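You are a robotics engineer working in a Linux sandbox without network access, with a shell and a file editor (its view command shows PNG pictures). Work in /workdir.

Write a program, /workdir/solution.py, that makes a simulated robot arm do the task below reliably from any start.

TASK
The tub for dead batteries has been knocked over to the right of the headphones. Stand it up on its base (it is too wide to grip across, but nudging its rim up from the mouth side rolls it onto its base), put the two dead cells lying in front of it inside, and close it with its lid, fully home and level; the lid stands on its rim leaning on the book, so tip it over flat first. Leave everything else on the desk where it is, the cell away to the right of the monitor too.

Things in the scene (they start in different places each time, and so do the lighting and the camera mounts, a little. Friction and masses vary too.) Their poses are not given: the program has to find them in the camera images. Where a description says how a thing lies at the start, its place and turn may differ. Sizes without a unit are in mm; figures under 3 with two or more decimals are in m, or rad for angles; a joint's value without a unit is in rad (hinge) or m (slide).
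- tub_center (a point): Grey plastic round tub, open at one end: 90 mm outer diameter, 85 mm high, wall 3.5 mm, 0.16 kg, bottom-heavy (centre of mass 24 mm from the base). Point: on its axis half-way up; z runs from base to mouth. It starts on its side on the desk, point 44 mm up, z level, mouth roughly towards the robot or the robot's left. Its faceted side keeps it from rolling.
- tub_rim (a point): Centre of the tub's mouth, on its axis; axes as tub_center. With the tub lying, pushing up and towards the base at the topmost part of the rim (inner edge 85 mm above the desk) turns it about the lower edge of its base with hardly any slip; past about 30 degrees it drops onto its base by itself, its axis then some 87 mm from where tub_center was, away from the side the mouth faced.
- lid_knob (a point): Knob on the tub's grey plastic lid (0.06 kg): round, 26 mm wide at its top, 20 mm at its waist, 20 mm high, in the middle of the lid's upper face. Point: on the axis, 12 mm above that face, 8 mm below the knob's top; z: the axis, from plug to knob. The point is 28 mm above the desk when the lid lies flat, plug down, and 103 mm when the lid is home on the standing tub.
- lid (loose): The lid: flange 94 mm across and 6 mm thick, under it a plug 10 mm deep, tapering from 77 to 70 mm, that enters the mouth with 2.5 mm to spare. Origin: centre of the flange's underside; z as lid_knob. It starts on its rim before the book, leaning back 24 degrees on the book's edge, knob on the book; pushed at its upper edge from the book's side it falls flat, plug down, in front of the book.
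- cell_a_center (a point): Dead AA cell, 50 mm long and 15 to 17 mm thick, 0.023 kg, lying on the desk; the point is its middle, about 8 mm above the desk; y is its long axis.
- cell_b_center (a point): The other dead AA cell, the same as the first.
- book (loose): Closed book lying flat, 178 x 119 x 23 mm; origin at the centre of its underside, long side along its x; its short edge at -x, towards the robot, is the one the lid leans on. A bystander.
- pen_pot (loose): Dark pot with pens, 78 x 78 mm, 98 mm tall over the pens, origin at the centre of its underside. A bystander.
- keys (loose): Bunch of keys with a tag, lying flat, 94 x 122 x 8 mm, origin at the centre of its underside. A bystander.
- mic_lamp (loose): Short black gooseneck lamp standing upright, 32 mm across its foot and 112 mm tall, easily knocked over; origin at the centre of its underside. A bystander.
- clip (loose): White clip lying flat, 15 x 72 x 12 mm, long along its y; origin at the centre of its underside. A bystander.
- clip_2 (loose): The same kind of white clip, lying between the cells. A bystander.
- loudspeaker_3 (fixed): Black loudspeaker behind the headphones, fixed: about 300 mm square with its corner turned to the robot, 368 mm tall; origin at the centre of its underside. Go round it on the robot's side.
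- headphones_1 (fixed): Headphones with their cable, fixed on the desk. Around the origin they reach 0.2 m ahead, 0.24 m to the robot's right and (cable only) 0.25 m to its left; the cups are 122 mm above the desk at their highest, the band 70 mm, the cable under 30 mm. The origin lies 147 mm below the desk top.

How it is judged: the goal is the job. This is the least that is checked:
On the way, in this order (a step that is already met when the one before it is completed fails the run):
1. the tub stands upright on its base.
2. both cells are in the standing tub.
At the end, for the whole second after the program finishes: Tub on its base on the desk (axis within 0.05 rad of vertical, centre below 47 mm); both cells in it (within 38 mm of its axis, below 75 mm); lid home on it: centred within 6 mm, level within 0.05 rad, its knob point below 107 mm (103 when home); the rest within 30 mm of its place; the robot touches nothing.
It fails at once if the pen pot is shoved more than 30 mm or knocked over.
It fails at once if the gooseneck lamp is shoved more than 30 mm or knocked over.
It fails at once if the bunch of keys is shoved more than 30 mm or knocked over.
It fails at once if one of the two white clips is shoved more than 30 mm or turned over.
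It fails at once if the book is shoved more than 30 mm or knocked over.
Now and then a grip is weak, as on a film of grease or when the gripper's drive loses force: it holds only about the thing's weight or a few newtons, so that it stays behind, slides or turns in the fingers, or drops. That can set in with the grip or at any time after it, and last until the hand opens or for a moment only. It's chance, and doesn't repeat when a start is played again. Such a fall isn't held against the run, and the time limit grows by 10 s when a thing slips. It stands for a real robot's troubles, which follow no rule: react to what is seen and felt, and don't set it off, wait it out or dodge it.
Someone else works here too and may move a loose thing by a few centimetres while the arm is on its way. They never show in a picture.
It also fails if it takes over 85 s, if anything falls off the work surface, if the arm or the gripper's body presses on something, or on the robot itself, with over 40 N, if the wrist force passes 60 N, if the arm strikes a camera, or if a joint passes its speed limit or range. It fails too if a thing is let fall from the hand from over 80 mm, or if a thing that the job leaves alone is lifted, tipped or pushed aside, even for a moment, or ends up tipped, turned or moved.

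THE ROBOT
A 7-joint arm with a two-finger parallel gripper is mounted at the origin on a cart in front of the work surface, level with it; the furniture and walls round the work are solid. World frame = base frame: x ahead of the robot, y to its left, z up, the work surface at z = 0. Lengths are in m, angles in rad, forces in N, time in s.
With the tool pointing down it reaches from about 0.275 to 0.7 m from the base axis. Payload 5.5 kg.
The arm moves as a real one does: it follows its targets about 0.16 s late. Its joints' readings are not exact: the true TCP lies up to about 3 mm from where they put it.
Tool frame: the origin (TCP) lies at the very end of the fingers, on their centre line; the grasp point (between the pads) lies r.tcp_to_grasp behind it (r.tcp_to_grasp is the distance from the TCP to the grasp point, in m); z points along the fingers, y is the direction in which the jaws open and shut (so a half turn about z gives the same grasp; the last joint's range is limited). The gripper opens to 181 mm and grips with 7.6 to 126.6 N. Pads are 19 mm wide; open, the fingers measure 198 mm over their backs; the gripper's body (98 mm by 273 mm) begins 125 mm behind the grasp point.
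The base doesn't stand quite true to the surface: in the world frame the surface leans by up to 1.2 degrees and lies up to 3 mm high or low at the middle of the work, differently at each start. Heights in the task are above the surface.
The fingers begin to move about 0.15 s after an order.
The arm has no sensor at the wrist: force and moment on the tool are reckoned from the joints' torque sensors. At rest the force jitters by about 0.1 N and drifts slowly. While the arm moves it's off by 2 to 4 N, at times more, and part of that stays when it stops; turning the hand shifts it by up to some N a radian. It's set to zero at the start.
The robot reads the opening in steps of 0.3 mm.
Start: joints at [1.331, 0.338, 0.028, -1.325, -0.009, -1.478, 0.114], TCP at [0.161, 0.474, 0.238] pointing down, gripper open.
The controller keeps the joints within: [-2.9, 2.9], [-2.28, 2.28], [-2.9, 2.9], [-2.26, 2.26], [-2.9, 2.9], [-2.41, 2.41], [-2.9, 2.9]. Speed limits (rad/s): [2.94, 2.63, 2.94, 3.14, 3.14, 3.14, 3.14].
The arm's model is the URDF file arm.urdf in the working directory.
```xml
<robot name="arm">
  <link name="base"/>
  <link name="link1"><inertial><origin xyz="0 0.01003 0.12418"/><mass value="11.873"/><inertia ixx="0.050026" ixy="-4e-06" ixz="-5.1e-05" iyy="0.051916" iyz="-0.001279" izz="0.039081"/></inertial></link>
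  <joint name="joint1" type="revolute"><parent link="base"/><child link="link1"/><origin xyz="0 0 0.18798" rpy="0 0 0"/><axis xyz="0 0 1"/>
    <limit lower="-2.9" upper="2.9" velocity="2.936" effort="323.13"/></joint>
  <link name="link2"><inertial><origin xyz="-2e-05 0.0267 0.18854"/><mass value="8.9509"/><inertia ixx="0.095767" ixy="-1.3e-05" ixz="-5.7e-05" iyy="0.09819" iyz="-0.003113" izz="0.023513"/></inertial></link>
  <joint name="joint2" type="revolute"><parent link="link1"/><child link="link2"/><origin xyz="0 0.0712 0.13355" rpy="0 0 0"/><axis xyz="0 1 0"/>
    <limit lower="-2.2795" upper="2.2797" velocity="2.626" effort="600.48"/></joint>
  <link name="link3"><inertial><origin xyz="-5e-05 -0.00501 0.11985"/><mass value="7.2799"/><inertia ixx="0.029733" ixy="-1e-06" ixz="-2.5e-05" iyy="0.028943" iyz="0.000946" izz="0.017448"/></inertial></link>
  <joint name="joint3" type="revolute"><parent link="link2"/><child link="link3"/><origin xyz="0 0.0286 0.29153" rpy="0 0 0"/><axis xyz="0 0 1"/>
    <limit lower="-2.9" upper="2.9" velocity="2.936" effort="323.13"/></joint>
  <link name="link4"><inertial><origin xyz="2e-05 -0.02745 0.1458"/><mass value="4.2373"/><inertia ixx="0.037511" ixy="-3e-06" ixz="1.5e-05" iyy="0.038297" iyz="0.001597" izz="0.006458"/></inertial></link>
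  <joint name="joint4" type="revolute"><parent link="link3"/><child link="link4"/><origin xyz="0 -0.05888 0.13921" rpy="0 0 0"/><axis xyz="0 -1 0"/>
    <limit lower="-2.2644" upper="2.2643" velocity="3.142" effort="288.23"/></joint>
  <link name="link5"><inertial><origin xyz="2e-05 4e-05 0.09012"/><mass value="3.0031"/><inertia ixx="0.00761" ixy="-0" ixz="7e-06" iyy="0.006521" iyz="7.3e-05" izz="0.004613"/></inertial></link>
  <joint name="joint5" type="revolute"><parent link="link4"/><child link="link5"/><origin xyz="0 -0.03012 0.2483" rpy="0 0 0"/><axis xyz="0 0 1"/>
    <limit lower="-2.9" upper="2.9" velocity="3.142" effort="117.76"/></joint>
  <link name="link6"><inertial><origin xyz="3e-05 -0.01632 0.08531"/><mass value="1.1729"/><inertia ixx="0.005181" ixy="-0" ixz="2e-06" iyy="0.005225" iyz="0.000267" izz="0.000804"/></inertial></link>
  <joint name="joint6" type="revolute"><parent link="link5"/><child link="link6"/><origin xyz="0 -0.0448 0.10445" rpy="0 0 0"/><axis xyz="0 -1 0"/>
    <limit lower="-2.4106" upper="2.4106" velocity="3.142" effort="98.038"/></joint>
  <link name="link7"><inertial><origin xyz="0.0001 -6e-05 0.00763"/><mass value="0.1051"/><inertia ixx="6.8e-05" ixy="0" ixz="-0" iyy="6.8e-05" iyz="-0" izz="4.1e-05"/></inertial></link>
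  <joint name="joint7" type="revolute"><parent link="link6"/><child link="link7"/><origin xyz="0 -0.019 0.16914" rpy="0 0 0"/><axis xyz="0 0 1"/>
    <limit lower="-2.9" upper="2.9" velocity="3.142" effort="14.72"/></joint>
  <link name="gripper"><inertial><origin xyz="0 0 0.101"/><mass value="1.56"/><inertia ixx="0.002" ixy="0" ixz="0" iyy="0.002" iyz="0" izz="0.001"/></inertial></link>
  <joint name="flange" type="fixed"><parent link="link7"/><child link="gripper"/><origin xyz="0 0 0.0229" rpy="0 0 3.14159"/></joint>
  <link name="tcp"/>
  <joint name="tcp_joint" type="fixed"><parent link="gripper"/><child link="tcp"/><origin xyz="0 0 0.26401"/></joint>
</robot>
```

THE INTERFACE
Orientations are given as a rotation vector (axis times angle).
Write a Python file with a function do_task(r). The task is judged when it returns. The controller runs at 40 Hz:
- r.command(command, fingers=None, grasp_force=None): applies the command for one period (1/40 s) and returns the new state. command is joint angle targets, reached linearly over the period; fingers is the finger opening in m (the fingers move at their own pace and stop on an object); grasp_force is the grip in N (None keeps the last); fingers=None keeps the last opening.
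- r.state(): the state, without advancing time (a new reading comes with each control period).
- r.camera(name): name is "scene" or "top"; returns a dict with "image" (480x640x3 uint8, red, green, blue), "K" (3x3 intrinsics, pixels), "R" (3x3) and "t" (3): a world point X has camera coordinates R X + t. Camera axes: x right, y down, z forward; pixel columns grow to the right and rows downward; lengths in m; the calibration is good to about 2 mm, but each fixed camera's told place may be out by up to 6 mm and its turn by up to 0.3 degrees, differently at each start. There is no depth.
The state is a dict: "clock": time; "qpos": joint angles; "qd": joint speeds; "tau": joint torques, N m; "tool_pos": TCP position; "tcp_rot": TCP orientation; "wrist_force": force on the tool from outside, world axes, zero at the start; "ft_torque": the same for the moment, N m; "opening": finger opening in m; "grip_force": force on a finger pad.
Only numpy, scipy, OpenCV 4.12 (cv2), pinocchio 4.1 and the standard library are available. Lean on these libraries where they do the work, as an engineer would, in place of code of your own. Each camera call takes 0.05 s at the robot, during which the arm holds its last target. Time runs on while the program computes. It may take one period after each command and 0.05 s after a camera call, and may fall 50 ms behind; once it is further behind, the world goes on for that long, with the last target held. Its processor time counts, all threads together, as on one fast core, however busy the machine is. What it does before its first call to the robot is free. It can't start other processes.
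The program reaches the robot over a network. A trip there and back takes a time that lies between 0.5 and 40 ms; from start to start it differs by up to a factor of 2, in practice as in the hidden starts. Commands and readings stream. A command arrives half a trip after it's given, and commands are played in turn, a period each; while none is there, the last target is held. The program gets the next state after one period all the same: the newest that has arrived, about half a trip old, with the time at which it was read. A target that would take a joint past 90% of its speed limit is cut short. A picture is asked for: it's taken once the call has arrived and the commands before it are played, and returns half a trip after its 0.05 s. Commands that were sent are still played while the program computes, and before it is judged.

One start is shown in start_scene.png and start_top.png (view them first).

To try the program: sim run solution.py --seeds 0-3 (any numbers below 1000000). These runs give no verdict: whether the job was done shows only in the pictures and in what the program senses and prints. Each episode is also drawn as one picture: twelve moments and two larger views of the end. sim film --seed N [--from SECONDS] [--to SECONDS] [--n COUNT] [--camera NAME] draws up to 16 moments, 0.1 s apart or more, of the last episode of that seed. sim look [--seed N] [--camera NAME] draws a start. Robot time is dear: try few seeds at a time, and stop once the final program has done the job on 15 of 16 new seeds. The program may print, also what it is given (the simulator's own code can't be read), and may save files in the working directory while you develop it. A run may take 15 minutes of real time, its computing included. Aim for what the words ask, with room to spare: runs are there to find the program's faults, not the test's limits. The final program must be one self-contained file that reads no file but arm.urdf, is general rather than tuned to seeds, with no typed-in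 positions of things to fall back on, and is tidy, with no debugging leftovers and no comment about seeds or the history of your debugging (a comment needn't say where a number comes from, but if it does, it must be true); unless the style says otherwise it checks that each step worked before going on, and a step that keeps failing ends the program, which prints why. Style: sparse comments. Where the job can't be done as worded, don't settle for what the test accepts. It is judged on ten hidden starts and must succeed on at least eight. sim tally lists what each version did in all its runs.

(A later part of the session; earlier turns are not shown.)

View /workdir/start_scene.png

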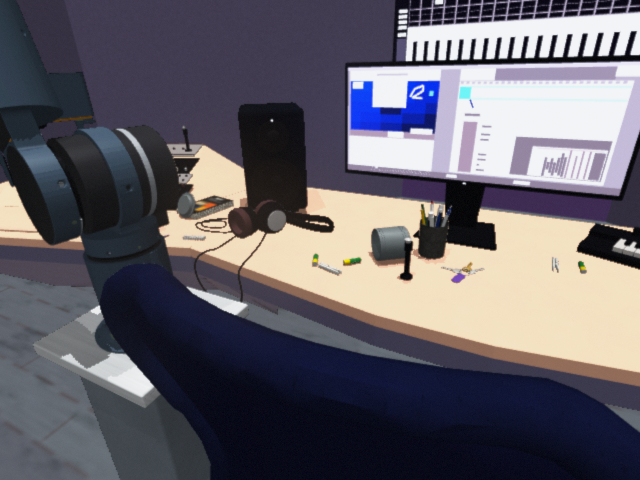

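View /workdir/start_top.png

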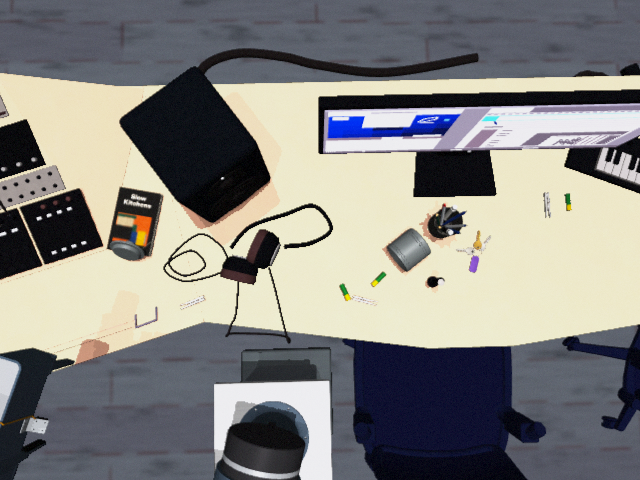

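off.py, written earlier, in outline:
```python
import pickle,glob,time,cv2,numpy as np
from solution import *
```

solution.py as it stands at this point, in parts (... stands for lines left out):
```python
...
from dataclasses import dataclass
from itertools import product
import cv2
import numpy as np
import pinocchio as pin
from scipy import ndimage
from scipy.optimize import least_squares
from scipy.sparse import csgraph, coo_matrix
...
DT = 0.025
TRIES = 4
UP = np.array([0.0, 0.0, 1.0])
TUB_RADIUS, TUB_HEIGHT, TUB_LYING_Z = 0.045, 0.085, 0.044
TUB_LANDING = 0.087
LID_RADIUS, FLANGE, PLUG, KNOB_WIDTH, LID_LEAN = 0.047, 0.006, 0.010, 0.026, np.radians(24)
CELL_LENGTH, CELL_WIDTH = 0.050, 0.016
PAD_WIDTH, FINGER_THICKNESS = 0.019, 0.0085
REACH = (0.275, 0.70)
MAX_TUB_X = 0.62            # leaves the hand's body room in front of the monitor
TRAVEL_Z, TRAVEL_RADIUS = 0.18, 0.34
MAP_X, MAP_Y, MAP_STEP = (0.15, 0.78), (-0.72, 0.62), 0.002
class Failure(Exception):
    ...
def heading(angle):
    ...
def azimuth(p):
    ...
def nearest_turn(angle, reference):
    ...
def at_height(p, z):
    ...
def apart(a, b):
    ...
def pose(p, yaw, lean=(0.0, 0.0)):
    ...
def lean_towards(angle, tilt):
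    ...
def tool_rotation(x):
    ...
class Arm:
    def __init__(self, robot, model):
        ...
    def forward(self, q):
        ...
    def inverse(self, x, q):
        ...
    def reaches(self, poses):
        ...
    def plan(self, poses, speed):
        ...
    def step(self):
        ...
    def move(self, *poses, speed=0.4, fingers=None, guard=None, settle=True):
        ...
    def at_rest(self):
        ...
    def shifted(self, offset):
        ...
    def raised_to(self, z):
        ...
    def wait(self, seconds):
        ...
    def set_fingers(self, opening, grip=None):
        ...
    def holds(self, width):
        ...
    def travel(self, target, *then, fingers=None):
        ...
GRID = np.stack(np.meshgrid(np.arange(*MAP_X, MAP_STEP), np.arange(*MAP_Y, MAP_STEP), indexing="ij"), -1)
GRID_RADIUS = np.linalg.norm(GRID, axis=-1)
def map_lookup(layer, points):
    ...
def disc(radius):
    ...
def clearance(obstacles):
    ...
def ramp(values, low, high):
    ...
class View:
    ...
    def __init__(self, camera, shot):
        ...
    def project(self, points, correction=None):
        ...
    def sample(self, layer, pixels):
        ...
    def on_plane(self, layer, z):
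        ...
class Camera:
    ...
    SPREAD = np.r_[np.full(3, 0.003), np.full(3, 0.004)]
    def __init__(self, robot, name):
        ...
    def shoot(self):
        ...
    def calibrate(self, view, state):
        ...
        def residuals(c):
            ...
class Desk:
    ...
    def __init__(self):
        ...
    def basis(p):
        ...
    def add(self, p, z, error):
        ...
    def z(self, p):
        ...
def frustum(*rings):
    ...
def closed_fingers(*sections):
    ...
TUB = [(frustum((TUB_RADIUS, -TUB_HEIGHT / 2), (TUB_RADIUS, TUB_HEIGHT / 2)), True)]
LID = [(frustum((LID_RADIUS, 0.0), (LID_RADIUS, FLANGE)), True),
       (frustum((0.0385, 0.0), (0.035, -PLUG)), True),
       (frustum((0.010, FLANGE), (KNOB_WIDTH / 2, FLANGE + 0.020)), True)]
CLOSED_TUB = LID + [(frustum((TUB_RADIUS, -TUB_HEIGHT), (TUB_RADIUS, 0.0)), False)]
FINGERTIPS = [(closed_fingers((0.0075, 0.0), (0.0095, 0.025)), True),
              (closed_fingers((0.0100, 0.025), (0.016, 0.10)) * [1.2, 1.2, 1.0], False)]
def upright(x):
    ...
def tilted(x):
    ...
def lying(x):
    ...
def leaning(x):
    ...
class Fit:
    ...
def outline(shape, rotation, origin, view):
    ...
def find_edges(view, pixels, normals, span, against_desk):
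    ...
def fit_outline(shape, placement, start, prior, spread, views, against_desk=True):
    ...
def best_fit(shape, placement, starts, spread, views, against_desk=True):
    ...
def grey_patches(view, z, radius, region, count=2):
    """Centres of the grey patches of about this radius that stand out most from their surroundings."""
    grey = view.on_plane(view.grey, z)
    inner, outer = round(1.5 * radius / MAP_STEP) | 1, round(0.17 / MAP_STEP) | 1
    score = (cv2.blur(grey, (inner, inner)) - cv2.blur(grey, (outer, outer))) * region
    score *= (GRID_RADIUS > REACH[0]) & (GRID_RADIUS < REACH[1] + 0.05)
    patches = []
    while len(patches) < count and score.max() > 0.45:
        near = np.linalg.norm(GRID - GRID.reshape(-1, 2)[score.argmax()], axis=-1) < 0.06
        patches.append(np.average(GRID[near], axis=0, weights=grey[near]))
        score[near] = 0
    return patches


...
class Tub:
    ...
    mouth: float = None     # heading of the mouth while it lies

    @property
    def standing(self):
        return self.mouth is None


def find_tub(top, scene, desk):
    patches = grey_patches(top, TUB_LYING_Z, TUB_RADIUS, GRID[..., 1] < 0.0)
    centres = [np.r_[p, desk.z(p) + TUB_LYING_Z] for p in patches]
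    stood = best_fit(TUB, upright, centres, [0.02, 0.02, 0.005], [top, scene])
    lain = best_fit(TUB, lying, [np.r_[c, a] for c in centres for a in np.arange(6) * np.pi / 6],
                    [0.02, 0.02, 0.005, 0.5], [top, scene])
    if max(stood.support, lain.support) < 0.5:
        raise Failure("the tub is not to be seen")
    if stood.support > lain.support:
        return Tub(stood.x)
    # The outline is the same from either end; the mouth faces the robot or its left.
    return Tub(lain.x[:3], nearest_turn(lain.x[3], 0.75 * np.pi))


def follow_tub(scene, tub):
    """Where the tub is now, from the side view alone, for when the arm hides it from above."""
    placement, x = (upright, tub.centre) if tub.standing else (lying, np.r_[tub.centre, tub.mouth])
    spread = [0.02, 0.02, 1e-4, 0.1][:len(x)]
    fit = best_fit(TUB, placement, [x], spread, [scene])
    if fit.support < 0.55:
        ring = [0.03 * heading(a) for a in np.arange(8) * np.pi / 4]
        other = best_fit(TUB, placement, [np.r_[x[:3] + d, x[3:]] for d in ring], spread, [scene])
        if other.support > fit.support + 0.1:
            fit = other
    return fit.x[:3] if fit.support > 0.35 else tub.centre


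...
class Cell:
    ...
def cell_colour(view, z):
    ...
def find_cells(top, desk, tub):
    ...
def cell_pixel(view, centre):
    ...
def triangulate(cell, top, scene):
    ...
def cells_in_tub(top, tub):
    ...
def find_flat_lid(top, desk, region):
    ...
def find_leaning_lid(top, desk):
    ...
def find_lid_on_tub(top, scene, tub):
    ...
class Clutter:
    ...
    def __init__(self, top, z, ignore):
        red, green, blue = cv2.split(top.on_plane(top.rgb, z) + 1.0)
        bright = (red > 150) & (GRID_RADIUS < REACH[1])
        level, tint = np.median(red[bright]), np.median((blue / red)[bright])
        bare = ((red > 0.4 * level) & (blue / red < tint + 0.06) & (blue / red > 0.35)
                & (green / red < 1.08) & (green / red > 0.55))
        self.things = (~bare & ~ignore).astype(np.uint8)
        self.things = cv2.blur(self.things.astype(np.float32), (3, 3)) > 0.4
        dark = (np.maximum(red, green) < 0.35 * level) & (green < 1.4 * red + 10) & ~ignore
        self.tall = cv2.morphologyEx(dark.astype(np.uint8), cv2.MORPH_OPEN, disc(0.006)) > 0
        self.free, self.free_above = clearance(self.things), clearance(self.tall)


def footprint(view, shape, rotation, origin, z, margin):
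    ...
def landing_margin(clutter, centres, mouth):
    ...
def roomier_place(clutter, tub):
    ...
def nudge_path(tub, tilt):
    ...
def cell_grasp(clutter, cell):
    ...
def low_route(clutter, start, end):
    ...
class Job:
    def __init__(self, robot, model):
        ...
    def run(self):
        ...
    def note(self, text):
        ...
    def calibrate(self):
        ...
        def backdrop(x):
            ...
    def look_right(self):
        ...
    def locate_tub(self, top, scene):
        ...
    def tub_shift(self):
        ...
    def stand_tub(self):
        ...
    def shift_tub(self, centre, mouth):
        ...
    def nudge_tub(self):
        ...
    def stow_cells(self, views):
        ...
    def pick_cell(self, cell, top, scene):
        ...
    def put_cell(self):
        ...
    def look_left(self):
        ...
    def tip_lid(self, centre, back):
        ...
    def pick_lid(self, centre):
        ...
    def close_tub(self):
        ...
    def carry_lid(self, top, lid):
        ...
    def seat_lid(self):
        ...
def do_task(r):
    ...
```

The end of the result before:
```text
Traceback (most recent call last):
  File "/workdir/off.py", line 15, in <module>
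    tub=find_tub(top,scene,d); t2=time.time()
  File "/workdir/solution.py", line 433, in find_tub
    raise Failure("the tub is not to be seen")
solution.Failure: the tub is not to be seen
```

```bash
cd /workdir; cat > t.py <<'E'
from off import *
for f in sorted(glob.glob('d/g_*.pkl')):
    o=pickle.load(open(f,'rb'))
    top,scene=[View(Camera(None,n),o[n]) for n in('top','scene')]
    ps=grey_patches(top,.044,.045,GRID[...,1]<0); print(ps)
    for vs in ([top],[scene],[top,scene]):
      print('  ',best_fit(TUB,lying,[np.r_[p,.044,a] for p in ps for a in np.arange(6)*np.pi/6],[.02,.02,.005,.5],vs))
E
python3 t.py
```

```text
[array([ 0.4007, -0.223 ]), array([ 0.1919, -0.6837])]
   Fit(x=array([ 0.4016, -0.2222,  0.0424,  0.0592]), support=np.float64(0.9692307692307692))
   Fit(x=array([ 0.4146, -0.2262,  0.0412,  0.0775]), support=np.float64(0.8507462686567164))
   Fit(x=array([ 0.4014, -0.221 ,  0.043 ,  1.6198]), support=np.float64(0.47761194029850745))
[array([ 0.4932, -0.2876]), array([ 0.2203, -0.1865])]
   Fit(x=array([ 0.4918, -0.2876,  0.0434, -0.4443]), support=np.float64(1.0))
   Fit(x=array([ 0.5   , -0.2852,  0.0404, -0.4414]), support=np.float64(1.0))
   Fit(x=array([ 0.4919, -0.2878,  0.044 , -0.4457]), support=np.float64(0.9846153846153847))
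[array([ 0.4954, -0.377 ]), array([ 0.1967, -0.6865])]
   Fit(x=array([ 0.4947, -0.3766,  0.0414,  2.0343]), support=np.float64(0.9692307692307692))
   Fit(x=array([ 0.4864, -0.3734,  0.039 ,  2.0211]), support=np.float64(1.0))
   Fit(x=array([ 0.4944, -0.3758,  0.0365,  2.1119]), support=np.float64(0.6538461538461539))
[array([ 0.4443, -0.3373]), array([ 0.2122, -0.1993])]
   Fit(x=array([ 0.4437, -0.336 ,  0.0429,  2.5933]), support=np.float64(0.9846153846153847))
   Fit(x=array([ 0.4487, -0.3263,  0.0351,  2.6023]), support=np.float64(1.0))
   Fit(x=array([ 0.4427, -0.3345,  0.0412,  2.6057]), support=np.float64(0.6044776119402985))
[array([ 0.5964, -0.2685]), array([ 0.1941, -0.6855])]
   Fit(x=array([ 0.5952, -0.2664,  0.0417,  2.462 ]), support=np.float64(1.0))
   Fit(x=array([ 0.6009, -0.2626,  0.0385,  2.3858]), support=np.float64(0.95))
   Fit(x=array([ 0.5952, -0.266 ,  0.0415,  2.4415]), support=np.float64(0.944))
[array([ 0.5185, -0.3792]), array([ 0.2205, -0.1801])]
   Fit(x=array([ 0.5178, -0.3781,  0.0404,  1.7588]), support=np.float64(0.9848484848484849))
   Fit(x=array([ 0.5281, -0.3754,  0.0443,  1.7848]), support=np.float64(0.859375))
   Fit(x=array([ 0.5177, -0.3779,  0.0493,  1.791 ]), support=np.float64(0.8384615384615385))
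[array([ 0.4615, -0.3782]), array([ 0.1984, -0.6947])]
   Fit(x=array([ 0.4598, -0.3768,  0.0437,  2.2752]), support=np.float64(1.0))
   Fit(x=array([ 0.4713, -0.3665,  0.0442,  2.2471]), support=np.float64(0.9420289855072463))
   Fit(x=array([ 0.4588, -0.3743,  0.0526,  2.2821]), support=np.float64(0.8222222222222222))
[array([ 0.535 , -0.3613]), array([ 0.2196, -0.1802])]
   Fit(x=array([ 0.5321, -0.356 ,  0.0433,  2.0778]), support=np.float64(1.0))
   Fit(x=array([ 0.5263, -0.3576,  0.0392,  2.0366]), support=np.float64(0.9841269841269841))
   Fit(x=array([ 0.5326, -0.3564,  0.0366,  2.0627]), support=np.float64(0.9765625))
[array([ 0.4658, -0.3274]), array([ 0.193 , -0.6881])]
   Fit(x=array([ 0.4648, -0.3263,  0.0428, -0.2405]), support=np.float64(0.9692307692307692))
   Fit(x=array([ 0.4826, -0.3189,  0.0396, -0.2197]), support=np.float64(1.0))
   Fit(x=array([ 0.4646, -0.3253,  0.0487, -0.2361]), support=np.float64(0.916030534351145))
[array([ 0.5221, -0.2657]), array([ 0.1979, -0.688 ])]
   Fit(x=array([ 0.5207, -0.2651,  0.0415,  2.1719]), support=np.float64(0.984375))
   Fit(x=array([ 0.5212, -0.2606,  0.0423,  2.1462]), support=np.float64(0.967741935483871))
   Fit(x=array([ 0.5197, -0.2635,  0.0437,  2.1699]), support=np.float64(0.8571428571428571))
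[array([ 0.4692, -0.4245]), array([ 0.1935, -0.6862])]
   Fit(x=array([ 0.4687, -0.4202,  0.0414,  1.885 ]), support=np.float64(0.9846153846153847))
   Fit(x=array([ 0.4748, -0.421 ,  0.0458,  1.885 ]), support=np.float64(0.9253731343283582))
   Fit(x=array([ 0.4692, -0.4213,  0.0482,  1.8806]), support=np.float64(0.8421052631578947))
[array([ 0.5162, -0.3023]), array([ 0.1894, -0.6871])]
   Fit(x=array([ 0.5138, -0.3023,  0.0401,  1.9749]), support=np.float64(0.9848484848484849))
   Fit(x=array([ 0.5155, -0.3017,  0.0397,  1.9632]), support=np.float64(0.9836065573770492))
   Fit(x=array([ 0.5138, -0.3022,  0.0404,  1.9671]), support=np.float64(0.984375))
[array([ 0.4601, -0.2039]), array([ 0.1932, -0.6854])]
   Fit(x=array([ 0.4593, -0.2023,  0.0411,  2.2583]), support=np.float64(1.0))
   Fit(x=array([ 0.4632, -0.2059,  0.0423,  2.2309]), support=np.float64(0.8571428571428571))
   Fit(x=array([ 0.46  , -0.2035,  0.0428,  2.2673]), support=np.float64(0.7244094488188977))
[array([ 0.5124, -0.2372]), array([ 0.1958, -0.6874])]
   Fit(x=array([ 0.5111, -0.2342,  0.0433,  2.4153]), support=np.float64(0.9846153846153847))
   Fit(x=array([ 0.5121, -0.2328,  0.0425,  2.3803]), support=np.float64(0.9032258064516129))
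   Fit(x=array([ 0.511 , -0.234 ,  0.0431,  2.4083]), support=np.float64(0.953125))
```

```bash
cd /workdir; python3 - <<'E'
s=open('solution.py').read()
a=s.index('def find_tub');b=s.index('def follow_tub')
s=s[:a]+'''def find_tub(top, scene, desk):
    options = []
    for patch in grey_patches(top, TUB_LYING_Z, TUB_RADIUS, GRID[..., 1] < 0.0):
        centre = np.r_[patch, desk.z(patch) + TUB_LYING_Z]
        for placement, x in [(upright, centre)] + [(lying, np.r_[centre, a]) for a in np.arange(6) * np.pi / 6]:
            spread = [0.02, 0.02, 0.005, 0.5][:len(x)]
            above = best_fit(TUB, placement, [x], spread, [top])
            if above.support > 0.5:
                side = best_fit(TUB, placement, [above.x], spread, [scene])
                options.append((above.support + side.support, placement, above.x, spread))
    if not options:
        raise Failure("the tub is not to be seen")
    _, placement, x, spread = max(options, key=lambda option: option[0])
    both = best_fit(TUB, placement, [x], spread, [top, scene])
    x = both.x if both.support > 0.6 else x
    # The outline is the same from either end; the mouth faces the robot or its left.
    return Tub(x) if placement is upright else Tub(x[:3], nearest_turn(x[3], 0.75 * np.pi))


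'''+s[b:]
s=s.replace("score *= (GRID_RADIUS > REACH[0]) & (GRID_RADIUS < REACH[1] + 0.05)","score *= (GRID[..., 0] > REACH[0]) & (GRID_RADIUS < REACH[1] + 0.05)")
open('solution.py','w').write(s)
E
python3 off.py
```

View /workdir/z0.png

View /workdir/z1.png

```text
Tub(centre=array([ 0.4016, -0.2222,  0.0424]), mouth=np.float64(3.2007591136839144)) 2 (array([0.4627, 0.3769, 0.0454]), np.float64(-0.2826591755240457)) None [0.0244 0.0301 0.0116 0.0214]
   margin 0.03687291592359543
Tub(centre=array([ 0.4919, -0.2878,  0.044 ]), mouth=np.float64(2.6892140662663415)) 2 (array([0.4852, 0.3852, 0.0454]), np.float64(-0.2675924514187887)) None [0.0314 0.0286 0.011  0.0387]
   margin 0.043277137741728255
Tub(centre=array([ 0.4947, -0.3766,  0.0414]), mouth=np.float64(2.0343269376304263)) 2 (array([0.5469, 0.388 , 0.0454]), np.float64(-0.24632125306888697)) None [0.0159 0.0291 0.0116 0.0212]
   margin -0.00932005513459444
Tub(centre=array([ 0.4427, -0.3345,  0.0411]), mouth=np.float64(2.605832499580927)) 2 (array([0.5071, 0.3602, 0.0454]), np.float64(-0.2671137144249588)) None [0.0158 0.0283 0.012  0.0385]
   margin 0.05008786916732788
Tub(centre=array([ 0.5952, -0.2662,  0.0415]), mouth=np.float64(2.4557920900200365)) 2 (array([0.5279, 0.3737, 0.0454]), np.float64(-0.32722440045310297)) None [0.0139 0.0275 0.012  0.0395]
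   margin -0.03638166571533785
Tub(centre=array([ 0.5177, -0.3779,  0.0492]), mouth=np.float64(1.7827539280665707)) 2 (array([0.5079, 0.38  , 0.0454]), np.float64(-0.275322439157709)) None [0.0109 0.0253 0.0109 0.0209]
   margin -0.02678908035159111
Tub(centre=array([ 0.4589, -0.3744,  0.0526]), mouth=np.float64(2.2858035107027086)) 2 (array([0.5292, 0.3745, 0.0454]), np.float64(-0.2098515632412112)) None [0.0165 0.0271 0.0117 0.0382]
   margin 0.021852784225875
Tub(centre=array([ 0.5326, -0.3564,  0.0366]), mouth=np.float64(2.0618543962644376)) 2 (array([0.4919, 0.382 , 0.0454]), np.float64(-0.09866110368441783)) None [0.0108 0.0263 0.0112 0.0384]
   margin -0.018772292213525055
Tub(centre=array([ 0.4646, -0.3253,  0.0486]), mouth=np.float64(2.904399811462608)) 2 (array([0.5241, 0.3723, 0.0454]), np.float64(-0.2049191768195148)) None [0.0121 0.0253 0.0107 0.0376]
   margin 0.05110657754192338
Tub(centre=array([ 0.5198, -0.2635,  0.0436]), mouth=np.float64(2.171697152278025)) 2 (array([0.5278, 0.3789, 0.0454]), np.float64(-0.2785813971082762)) None [0.0133 0.0303 0.0119 0.0222]
   margin 0.039603381535013416
Tub(centre=array([ 0.4692, -0.4212,  0.0481]), mouth=np.float64(1.88249016744785)) 2 (array([0.4773, 0.3855, 0.0454]), np.float64(-0.23285694943730068)) None [0.0137 0.0287 0.0122 0.0225]
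   margin -0.011087588965892792
Tub(centre=array([ 0.5139, -0.3022,  0.0403]), mouth=np.float64(1.9671193131035443)) 2 (array([0.504 , 0.3818, 0.0454]), np.float64(-0.4882398849963357)) None [0.0154 0.0274 0.0122 0.022 ]
   margin 0.013970057480037212
Tub(centre=array([ 0.4602, -0.2036,  0.0427]), mouth=np.float64(2.2647685172525795)) 2 (array([0.462 , 0.3996, 0.0454]), np.float64(-0.3689636747860506)) None [0.0147 0.0283 0.0125 0.0225]
   margin 0.06300963461399078
Tub(centre=array([ 0.511 , -0.234 ,  0.0431]), mouth=np.float64(2.407680588225377)) 2 (array([0.4904, 0.4108, 0.0454]), np.float64(-0.37483534643816696)) None [0.0149 0.0265 0.012  0.0216]
   margin 0.05448523407708883
```

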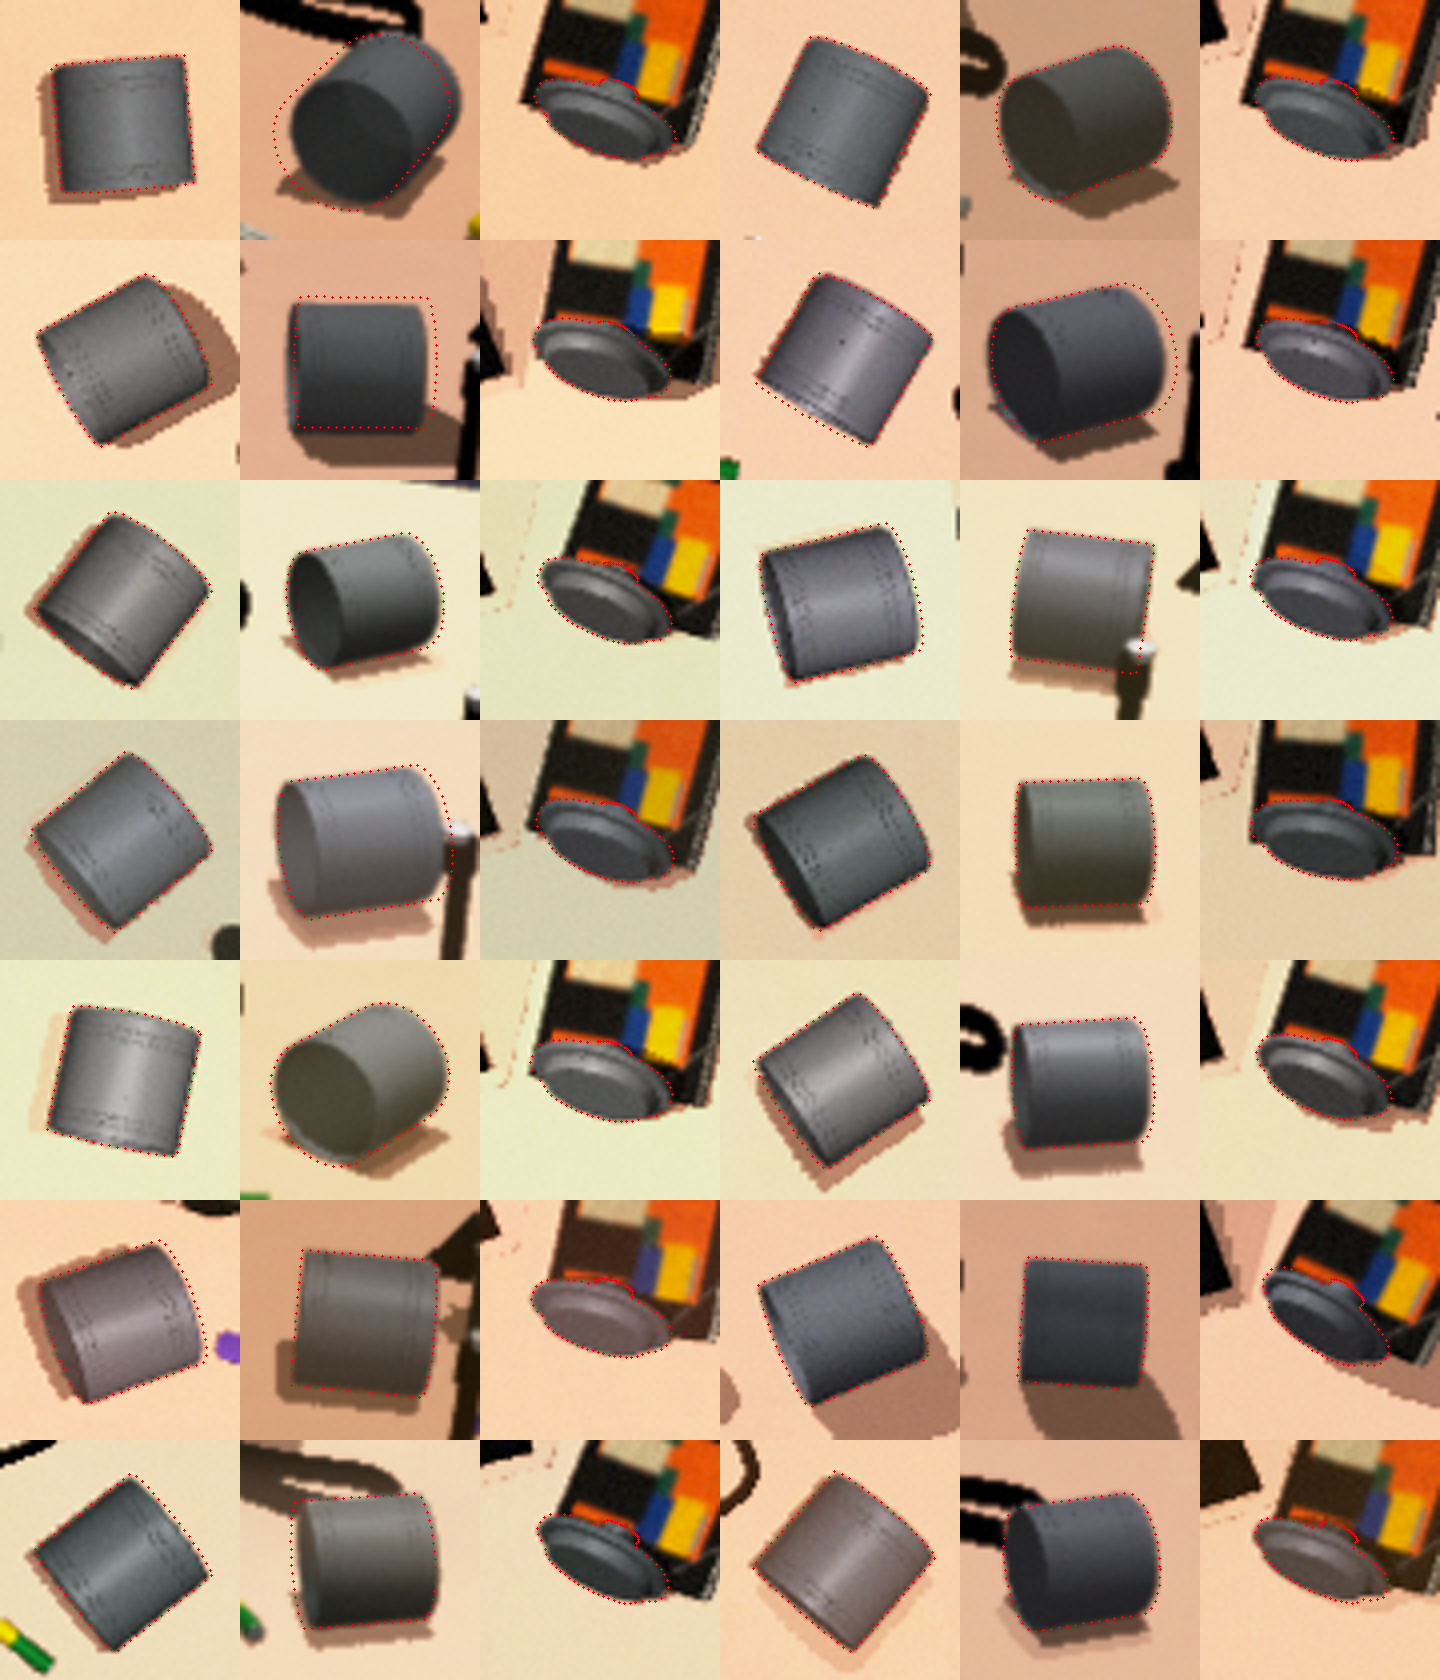

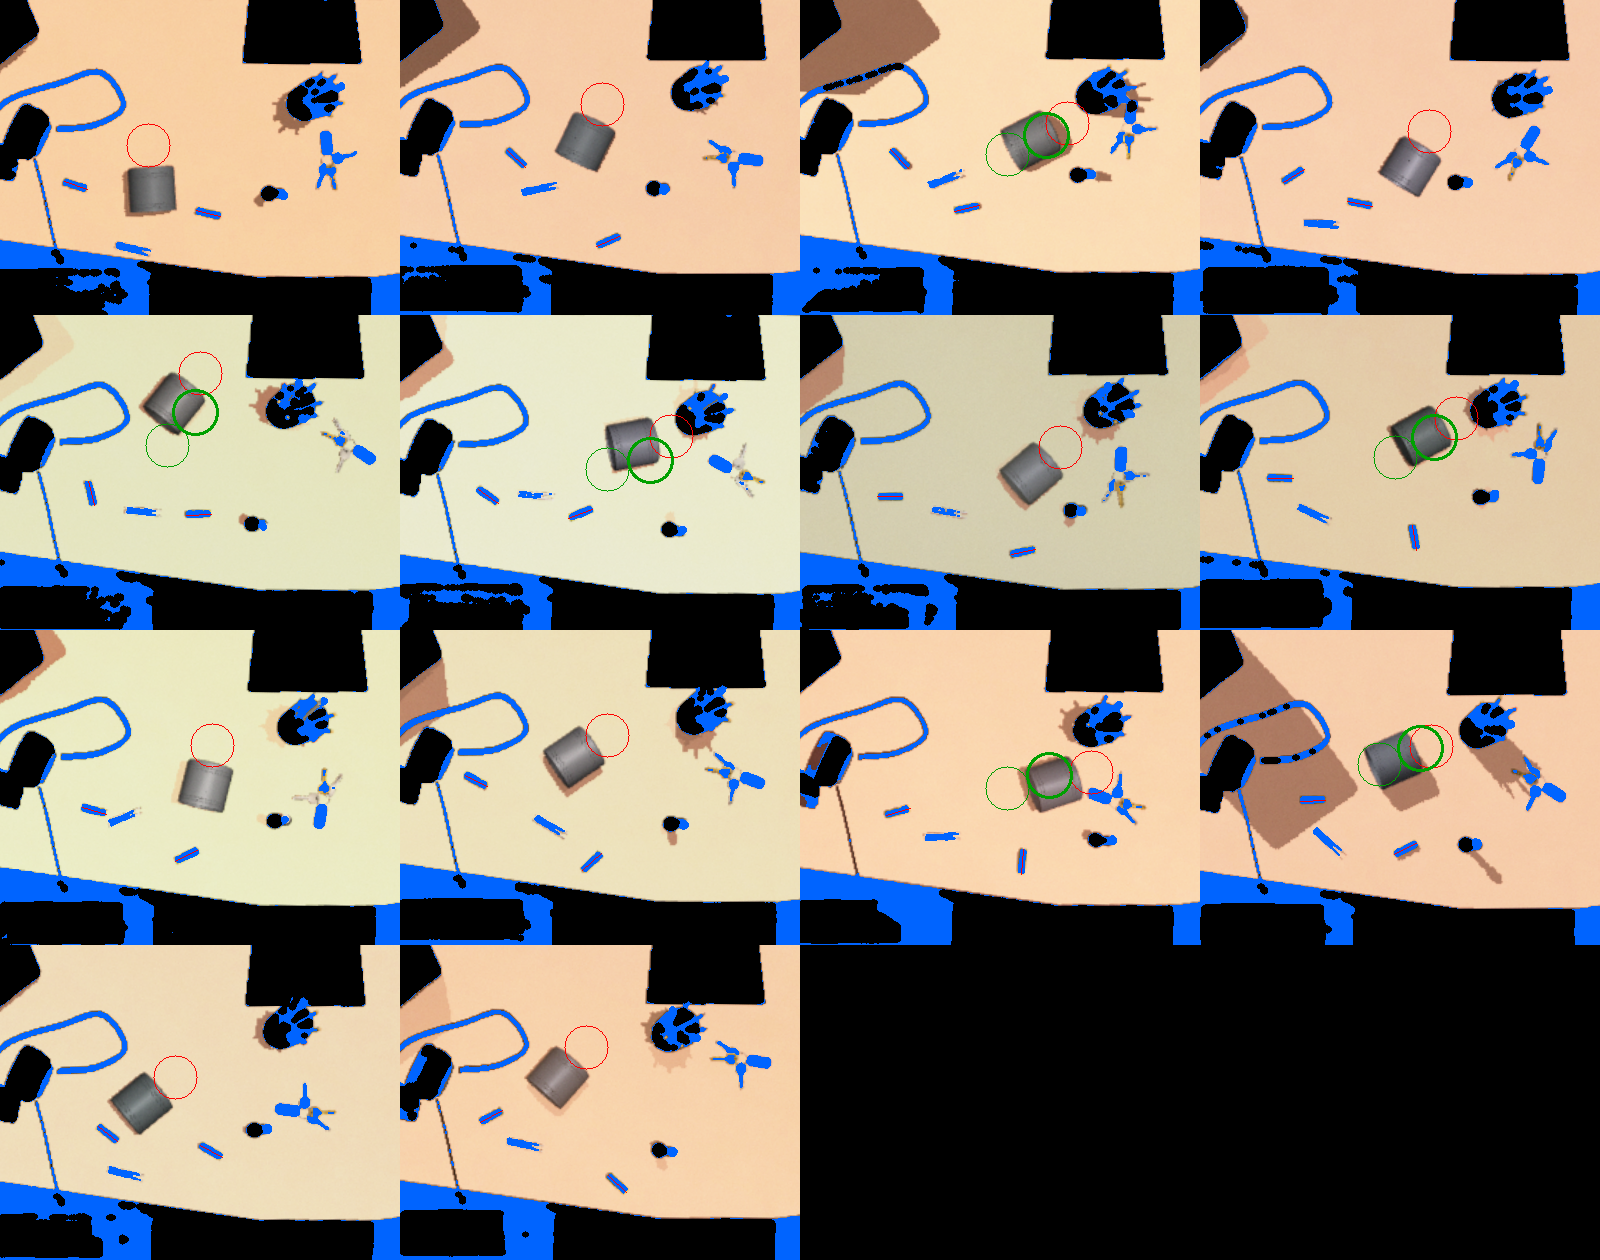

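```bash
cd /workdir; python3 - <<'E'
s=open('solution.py').read()
s=s.replace("(blue / red < tint + 0.06)","(blue / red < tint + 0.25 * (1 - tint))").replace("disc(0.006)) > 0","disc(0.004)) > 0")
open('solution.py','w').write(s)
E
cat > wrap.txt <<'E'

_do=do_task
def do_task(r):
    import pickle,time,traceback,os
    class P:
        log=[];shots=[]
        def state(s): return r.state()
        def command(s,q,**k):
            st=r.command(q,**k); s.log.append((np.array(q),k,st)); return st
        def camera(s,n):
            c=r.camera(n); s.shots.append((n,r.state(),c)); return c
    p=P()
    _c=Camera.calibrate
    def cal(self,v,st):
        ok=_c(self,v,st); print('   cal',self.name,ok,(self.correction*1000).round(1)); return ok
    Camera.calibrate=cal
    _a=Desk.add
    def add(self,p,z,e): print('   desk',np.round(p[:2],4),round(z*1000,1),'was',round(self.z(p)*1000,1)); _a(self,p,z,e)
    Desk.add=add
    try: _do(p)
    except Exception: print(traceback.format_exc())
    n='d/r_%d.pkl'%(time.time()*1000%1e8); print(n)
    pickle.dump((p.log,p.shots),open(n,'wb'))
E
cat solution.py wrap.txt > dev.py; sim run dev.py --seeds 0
```

```text
seed 0: ran (49.4 s, 0.63 s of it while the program computed)
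  peaks (forces smoothed over 0.04 s; joint_speed as a share of its limit): {'wrist_N': 4.13, 'joint_speed': 0.59}
  printed:
       cal top True [-0.7  0.7  0.1  0.9  0.9 -0.2]
       cal scene True [ 0.   1.8  0.1  3.3  0.  -0.6]
       desk [ 0.493  -0.2847] -0.1 was 0.0
       desk [ 0.5856 -0.3414] -2.1 was -0.1
     12.0 s  the tub stands
     12.0 s  cells on the desk: 2, seen in the tub: 0.0
       desk [ 0.2992 -0.3337] 0.2 was -0.4
       desk [ 0.4638 -0.15  ] 6.0 was -0.4
       desk [ 0.5856 -0.3413] -2.1 was -0.6
     24.1 s  cells on the desk: 1, seen in the tub: 0.9
       desk [ 0.4637 -0.1501] 6.1 was 2.2
     25.9 s  the cell has been moved
       desk [ 0.5856 -0.3413] -2.1 was -0.9
     27.8 s  cells on the desk: 1, seen in the tub: 0.9
       desk [ 0.4638 -0.15  ] 6.0 was 3.3
     29.9 s  the cell has been moved
       desk [ 0.5857 -0.3413] -2.2 was -1.2
     31.8 s  cells on the desk: 1, seen in the tub: 0.9
       desk [ 0.4637 -0.15  ] 6.0 was 3.9
     33.9 s  the cell has been moved
       desk [ 0.5856 -0.3413] -2.2 was -1.4
     35.8 s  cells on the desk: 1, seen in the tub: 0.9
       desk [ 0.4637 -0.1501] 6.1 was 4.2
     38.0 s  the cell has been moved
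       desk [ 0.5856 -0.3413] -2.2 was -1.5
     39.9 s  cells on the desk: 1, seen in the tub: 0.9
       desk [ 0.4637 -0.15  ] 6.0 was 4.5
     42.0 s  the cell has been moved
       desk [ 0.5856 -0.3413] -2.1 was -1.6
     43.9 s  cells on the desk: 1, seen in the tub: 0.9
       desk [ 0.4638 -0.15  ] 6.1 was 4.7
     46.0 s  the cell has been moved
       desk [ 0.5856 -0.3413] -2.2 was -1.6
    Stopped: the cells will not go into the tub.
    d/r_21567287.pkl
seed 0 drawn, picture: /workdir/pics/film_16_0.png
1 run
```

View /workdir/pics/film_16_0.png

```bash
cd /workdir; cat > sh.py <<'E'
import pickle,sys,cv2,numpy as np
log,shots=pickle.load(open(sys.argv[1],'rb'))
print([(i,n,round(s['clock'],1)) for i,(n,s,c) in enumerate(shots)])
ims=[]
for i in map(int,sys.argv[2:]):
    n,s,c=shots[i]; im=c['image'][...,::-1]
    im=im[150:330,260:500] if n=='scene' else (im[160:370,240:520] if s['tool_pos'][1]<.2 else im[160:370,0:280])
    im=cv2.resize(im,(600,450),interpolation=cv2.INTER_CUBIC); cv2.putText(im,'%d %.1f'%(i,s['clock']),(5,20),0,.7,(0,0,255),2); ims.append(im)
while len(ims)%3: ims.append(ims[0]*0)
if ims: cv2.imwrite('z0.png',np.vstack([np.hstack(ims[i:i+3]) for i in range(0,len(ims),3)]))
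E
python3 sh.py d/r_21567287.pkl 2 3 4 6 9 10 11 12 13
```

View /workdir/z0.png

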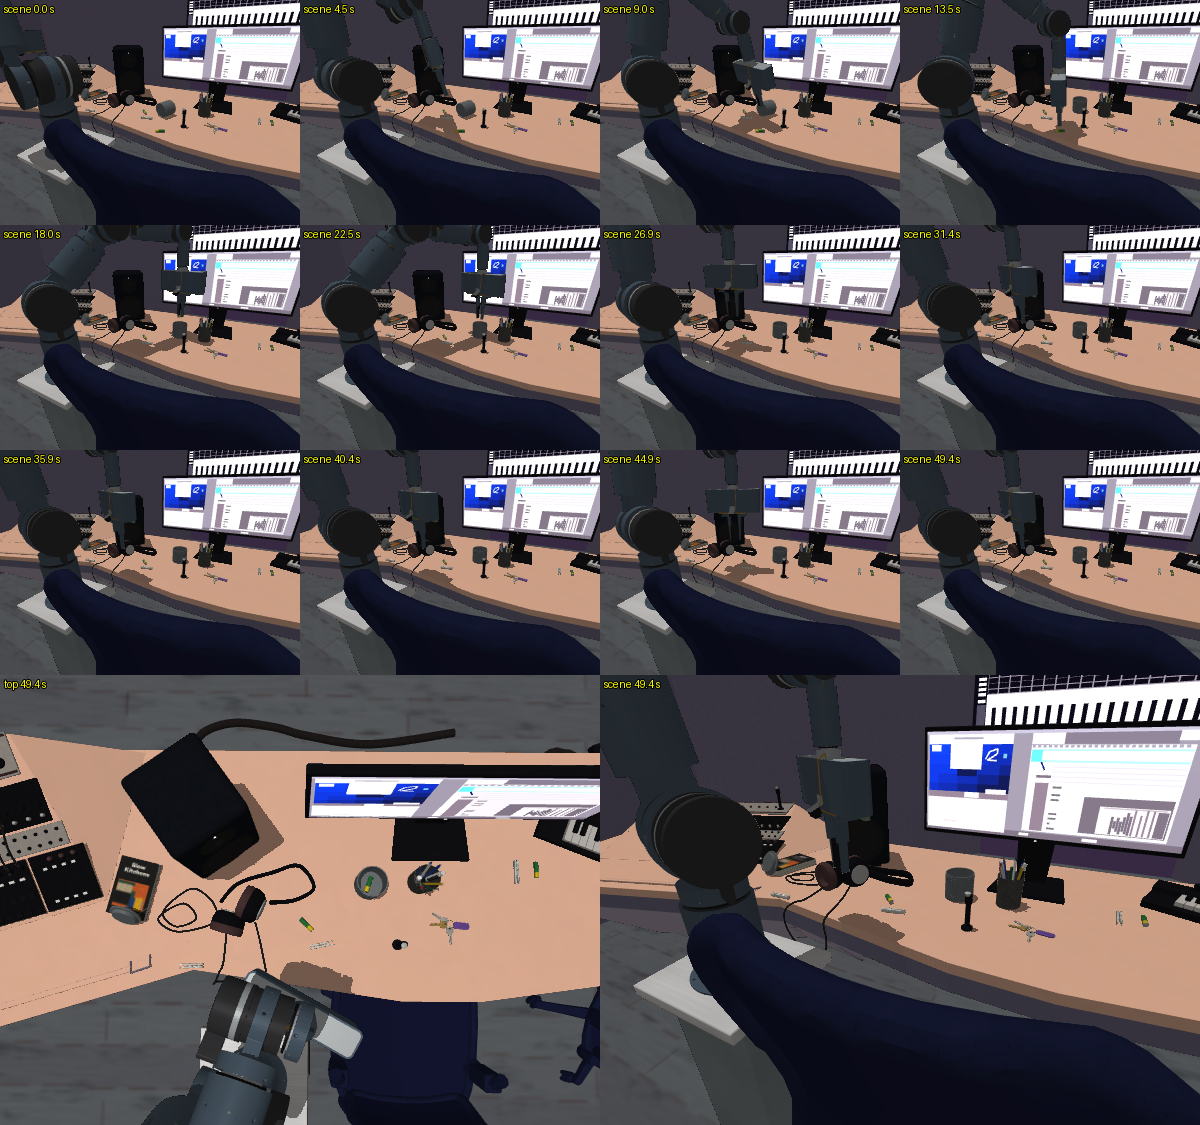

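```text
[(0, 'top', 0.1), (1, 'scene', 0.1), (2, 'top', 3.3), (3, 'scene', 3.4), (4, 'top', 5.6), (5, 'scene', 5.7), (6, 'scene', 7.4), (7, 'top', 12.1), (8, 'scene', 12.1), (9, 'scene', 13.9), (10, 'scene', 18.5), (11, 'top', 24.1), (12, 'scene', 24.2), (13, 'scene', 25.9), (14, 'top', 27.8), (15, 'scene', 27.9), (16, 'scene', 29.9), (17, 'top', 31.9), (18, 'scene', 31.9), (19, 'scene', 34.0), (20, 'top', 35.9), (21, 'scene', 36.0), (22, 'scene', 38.0), (23, 'top', 39.9), (24, 'scene', 40.0), (25, 'scene', 42.1), (26, 'top', 44.0), (27, 'scene', 44.0), (28, 'scene', 46.1), (29, 'top', 48.0), (30, 'scene', 48.0)]
```

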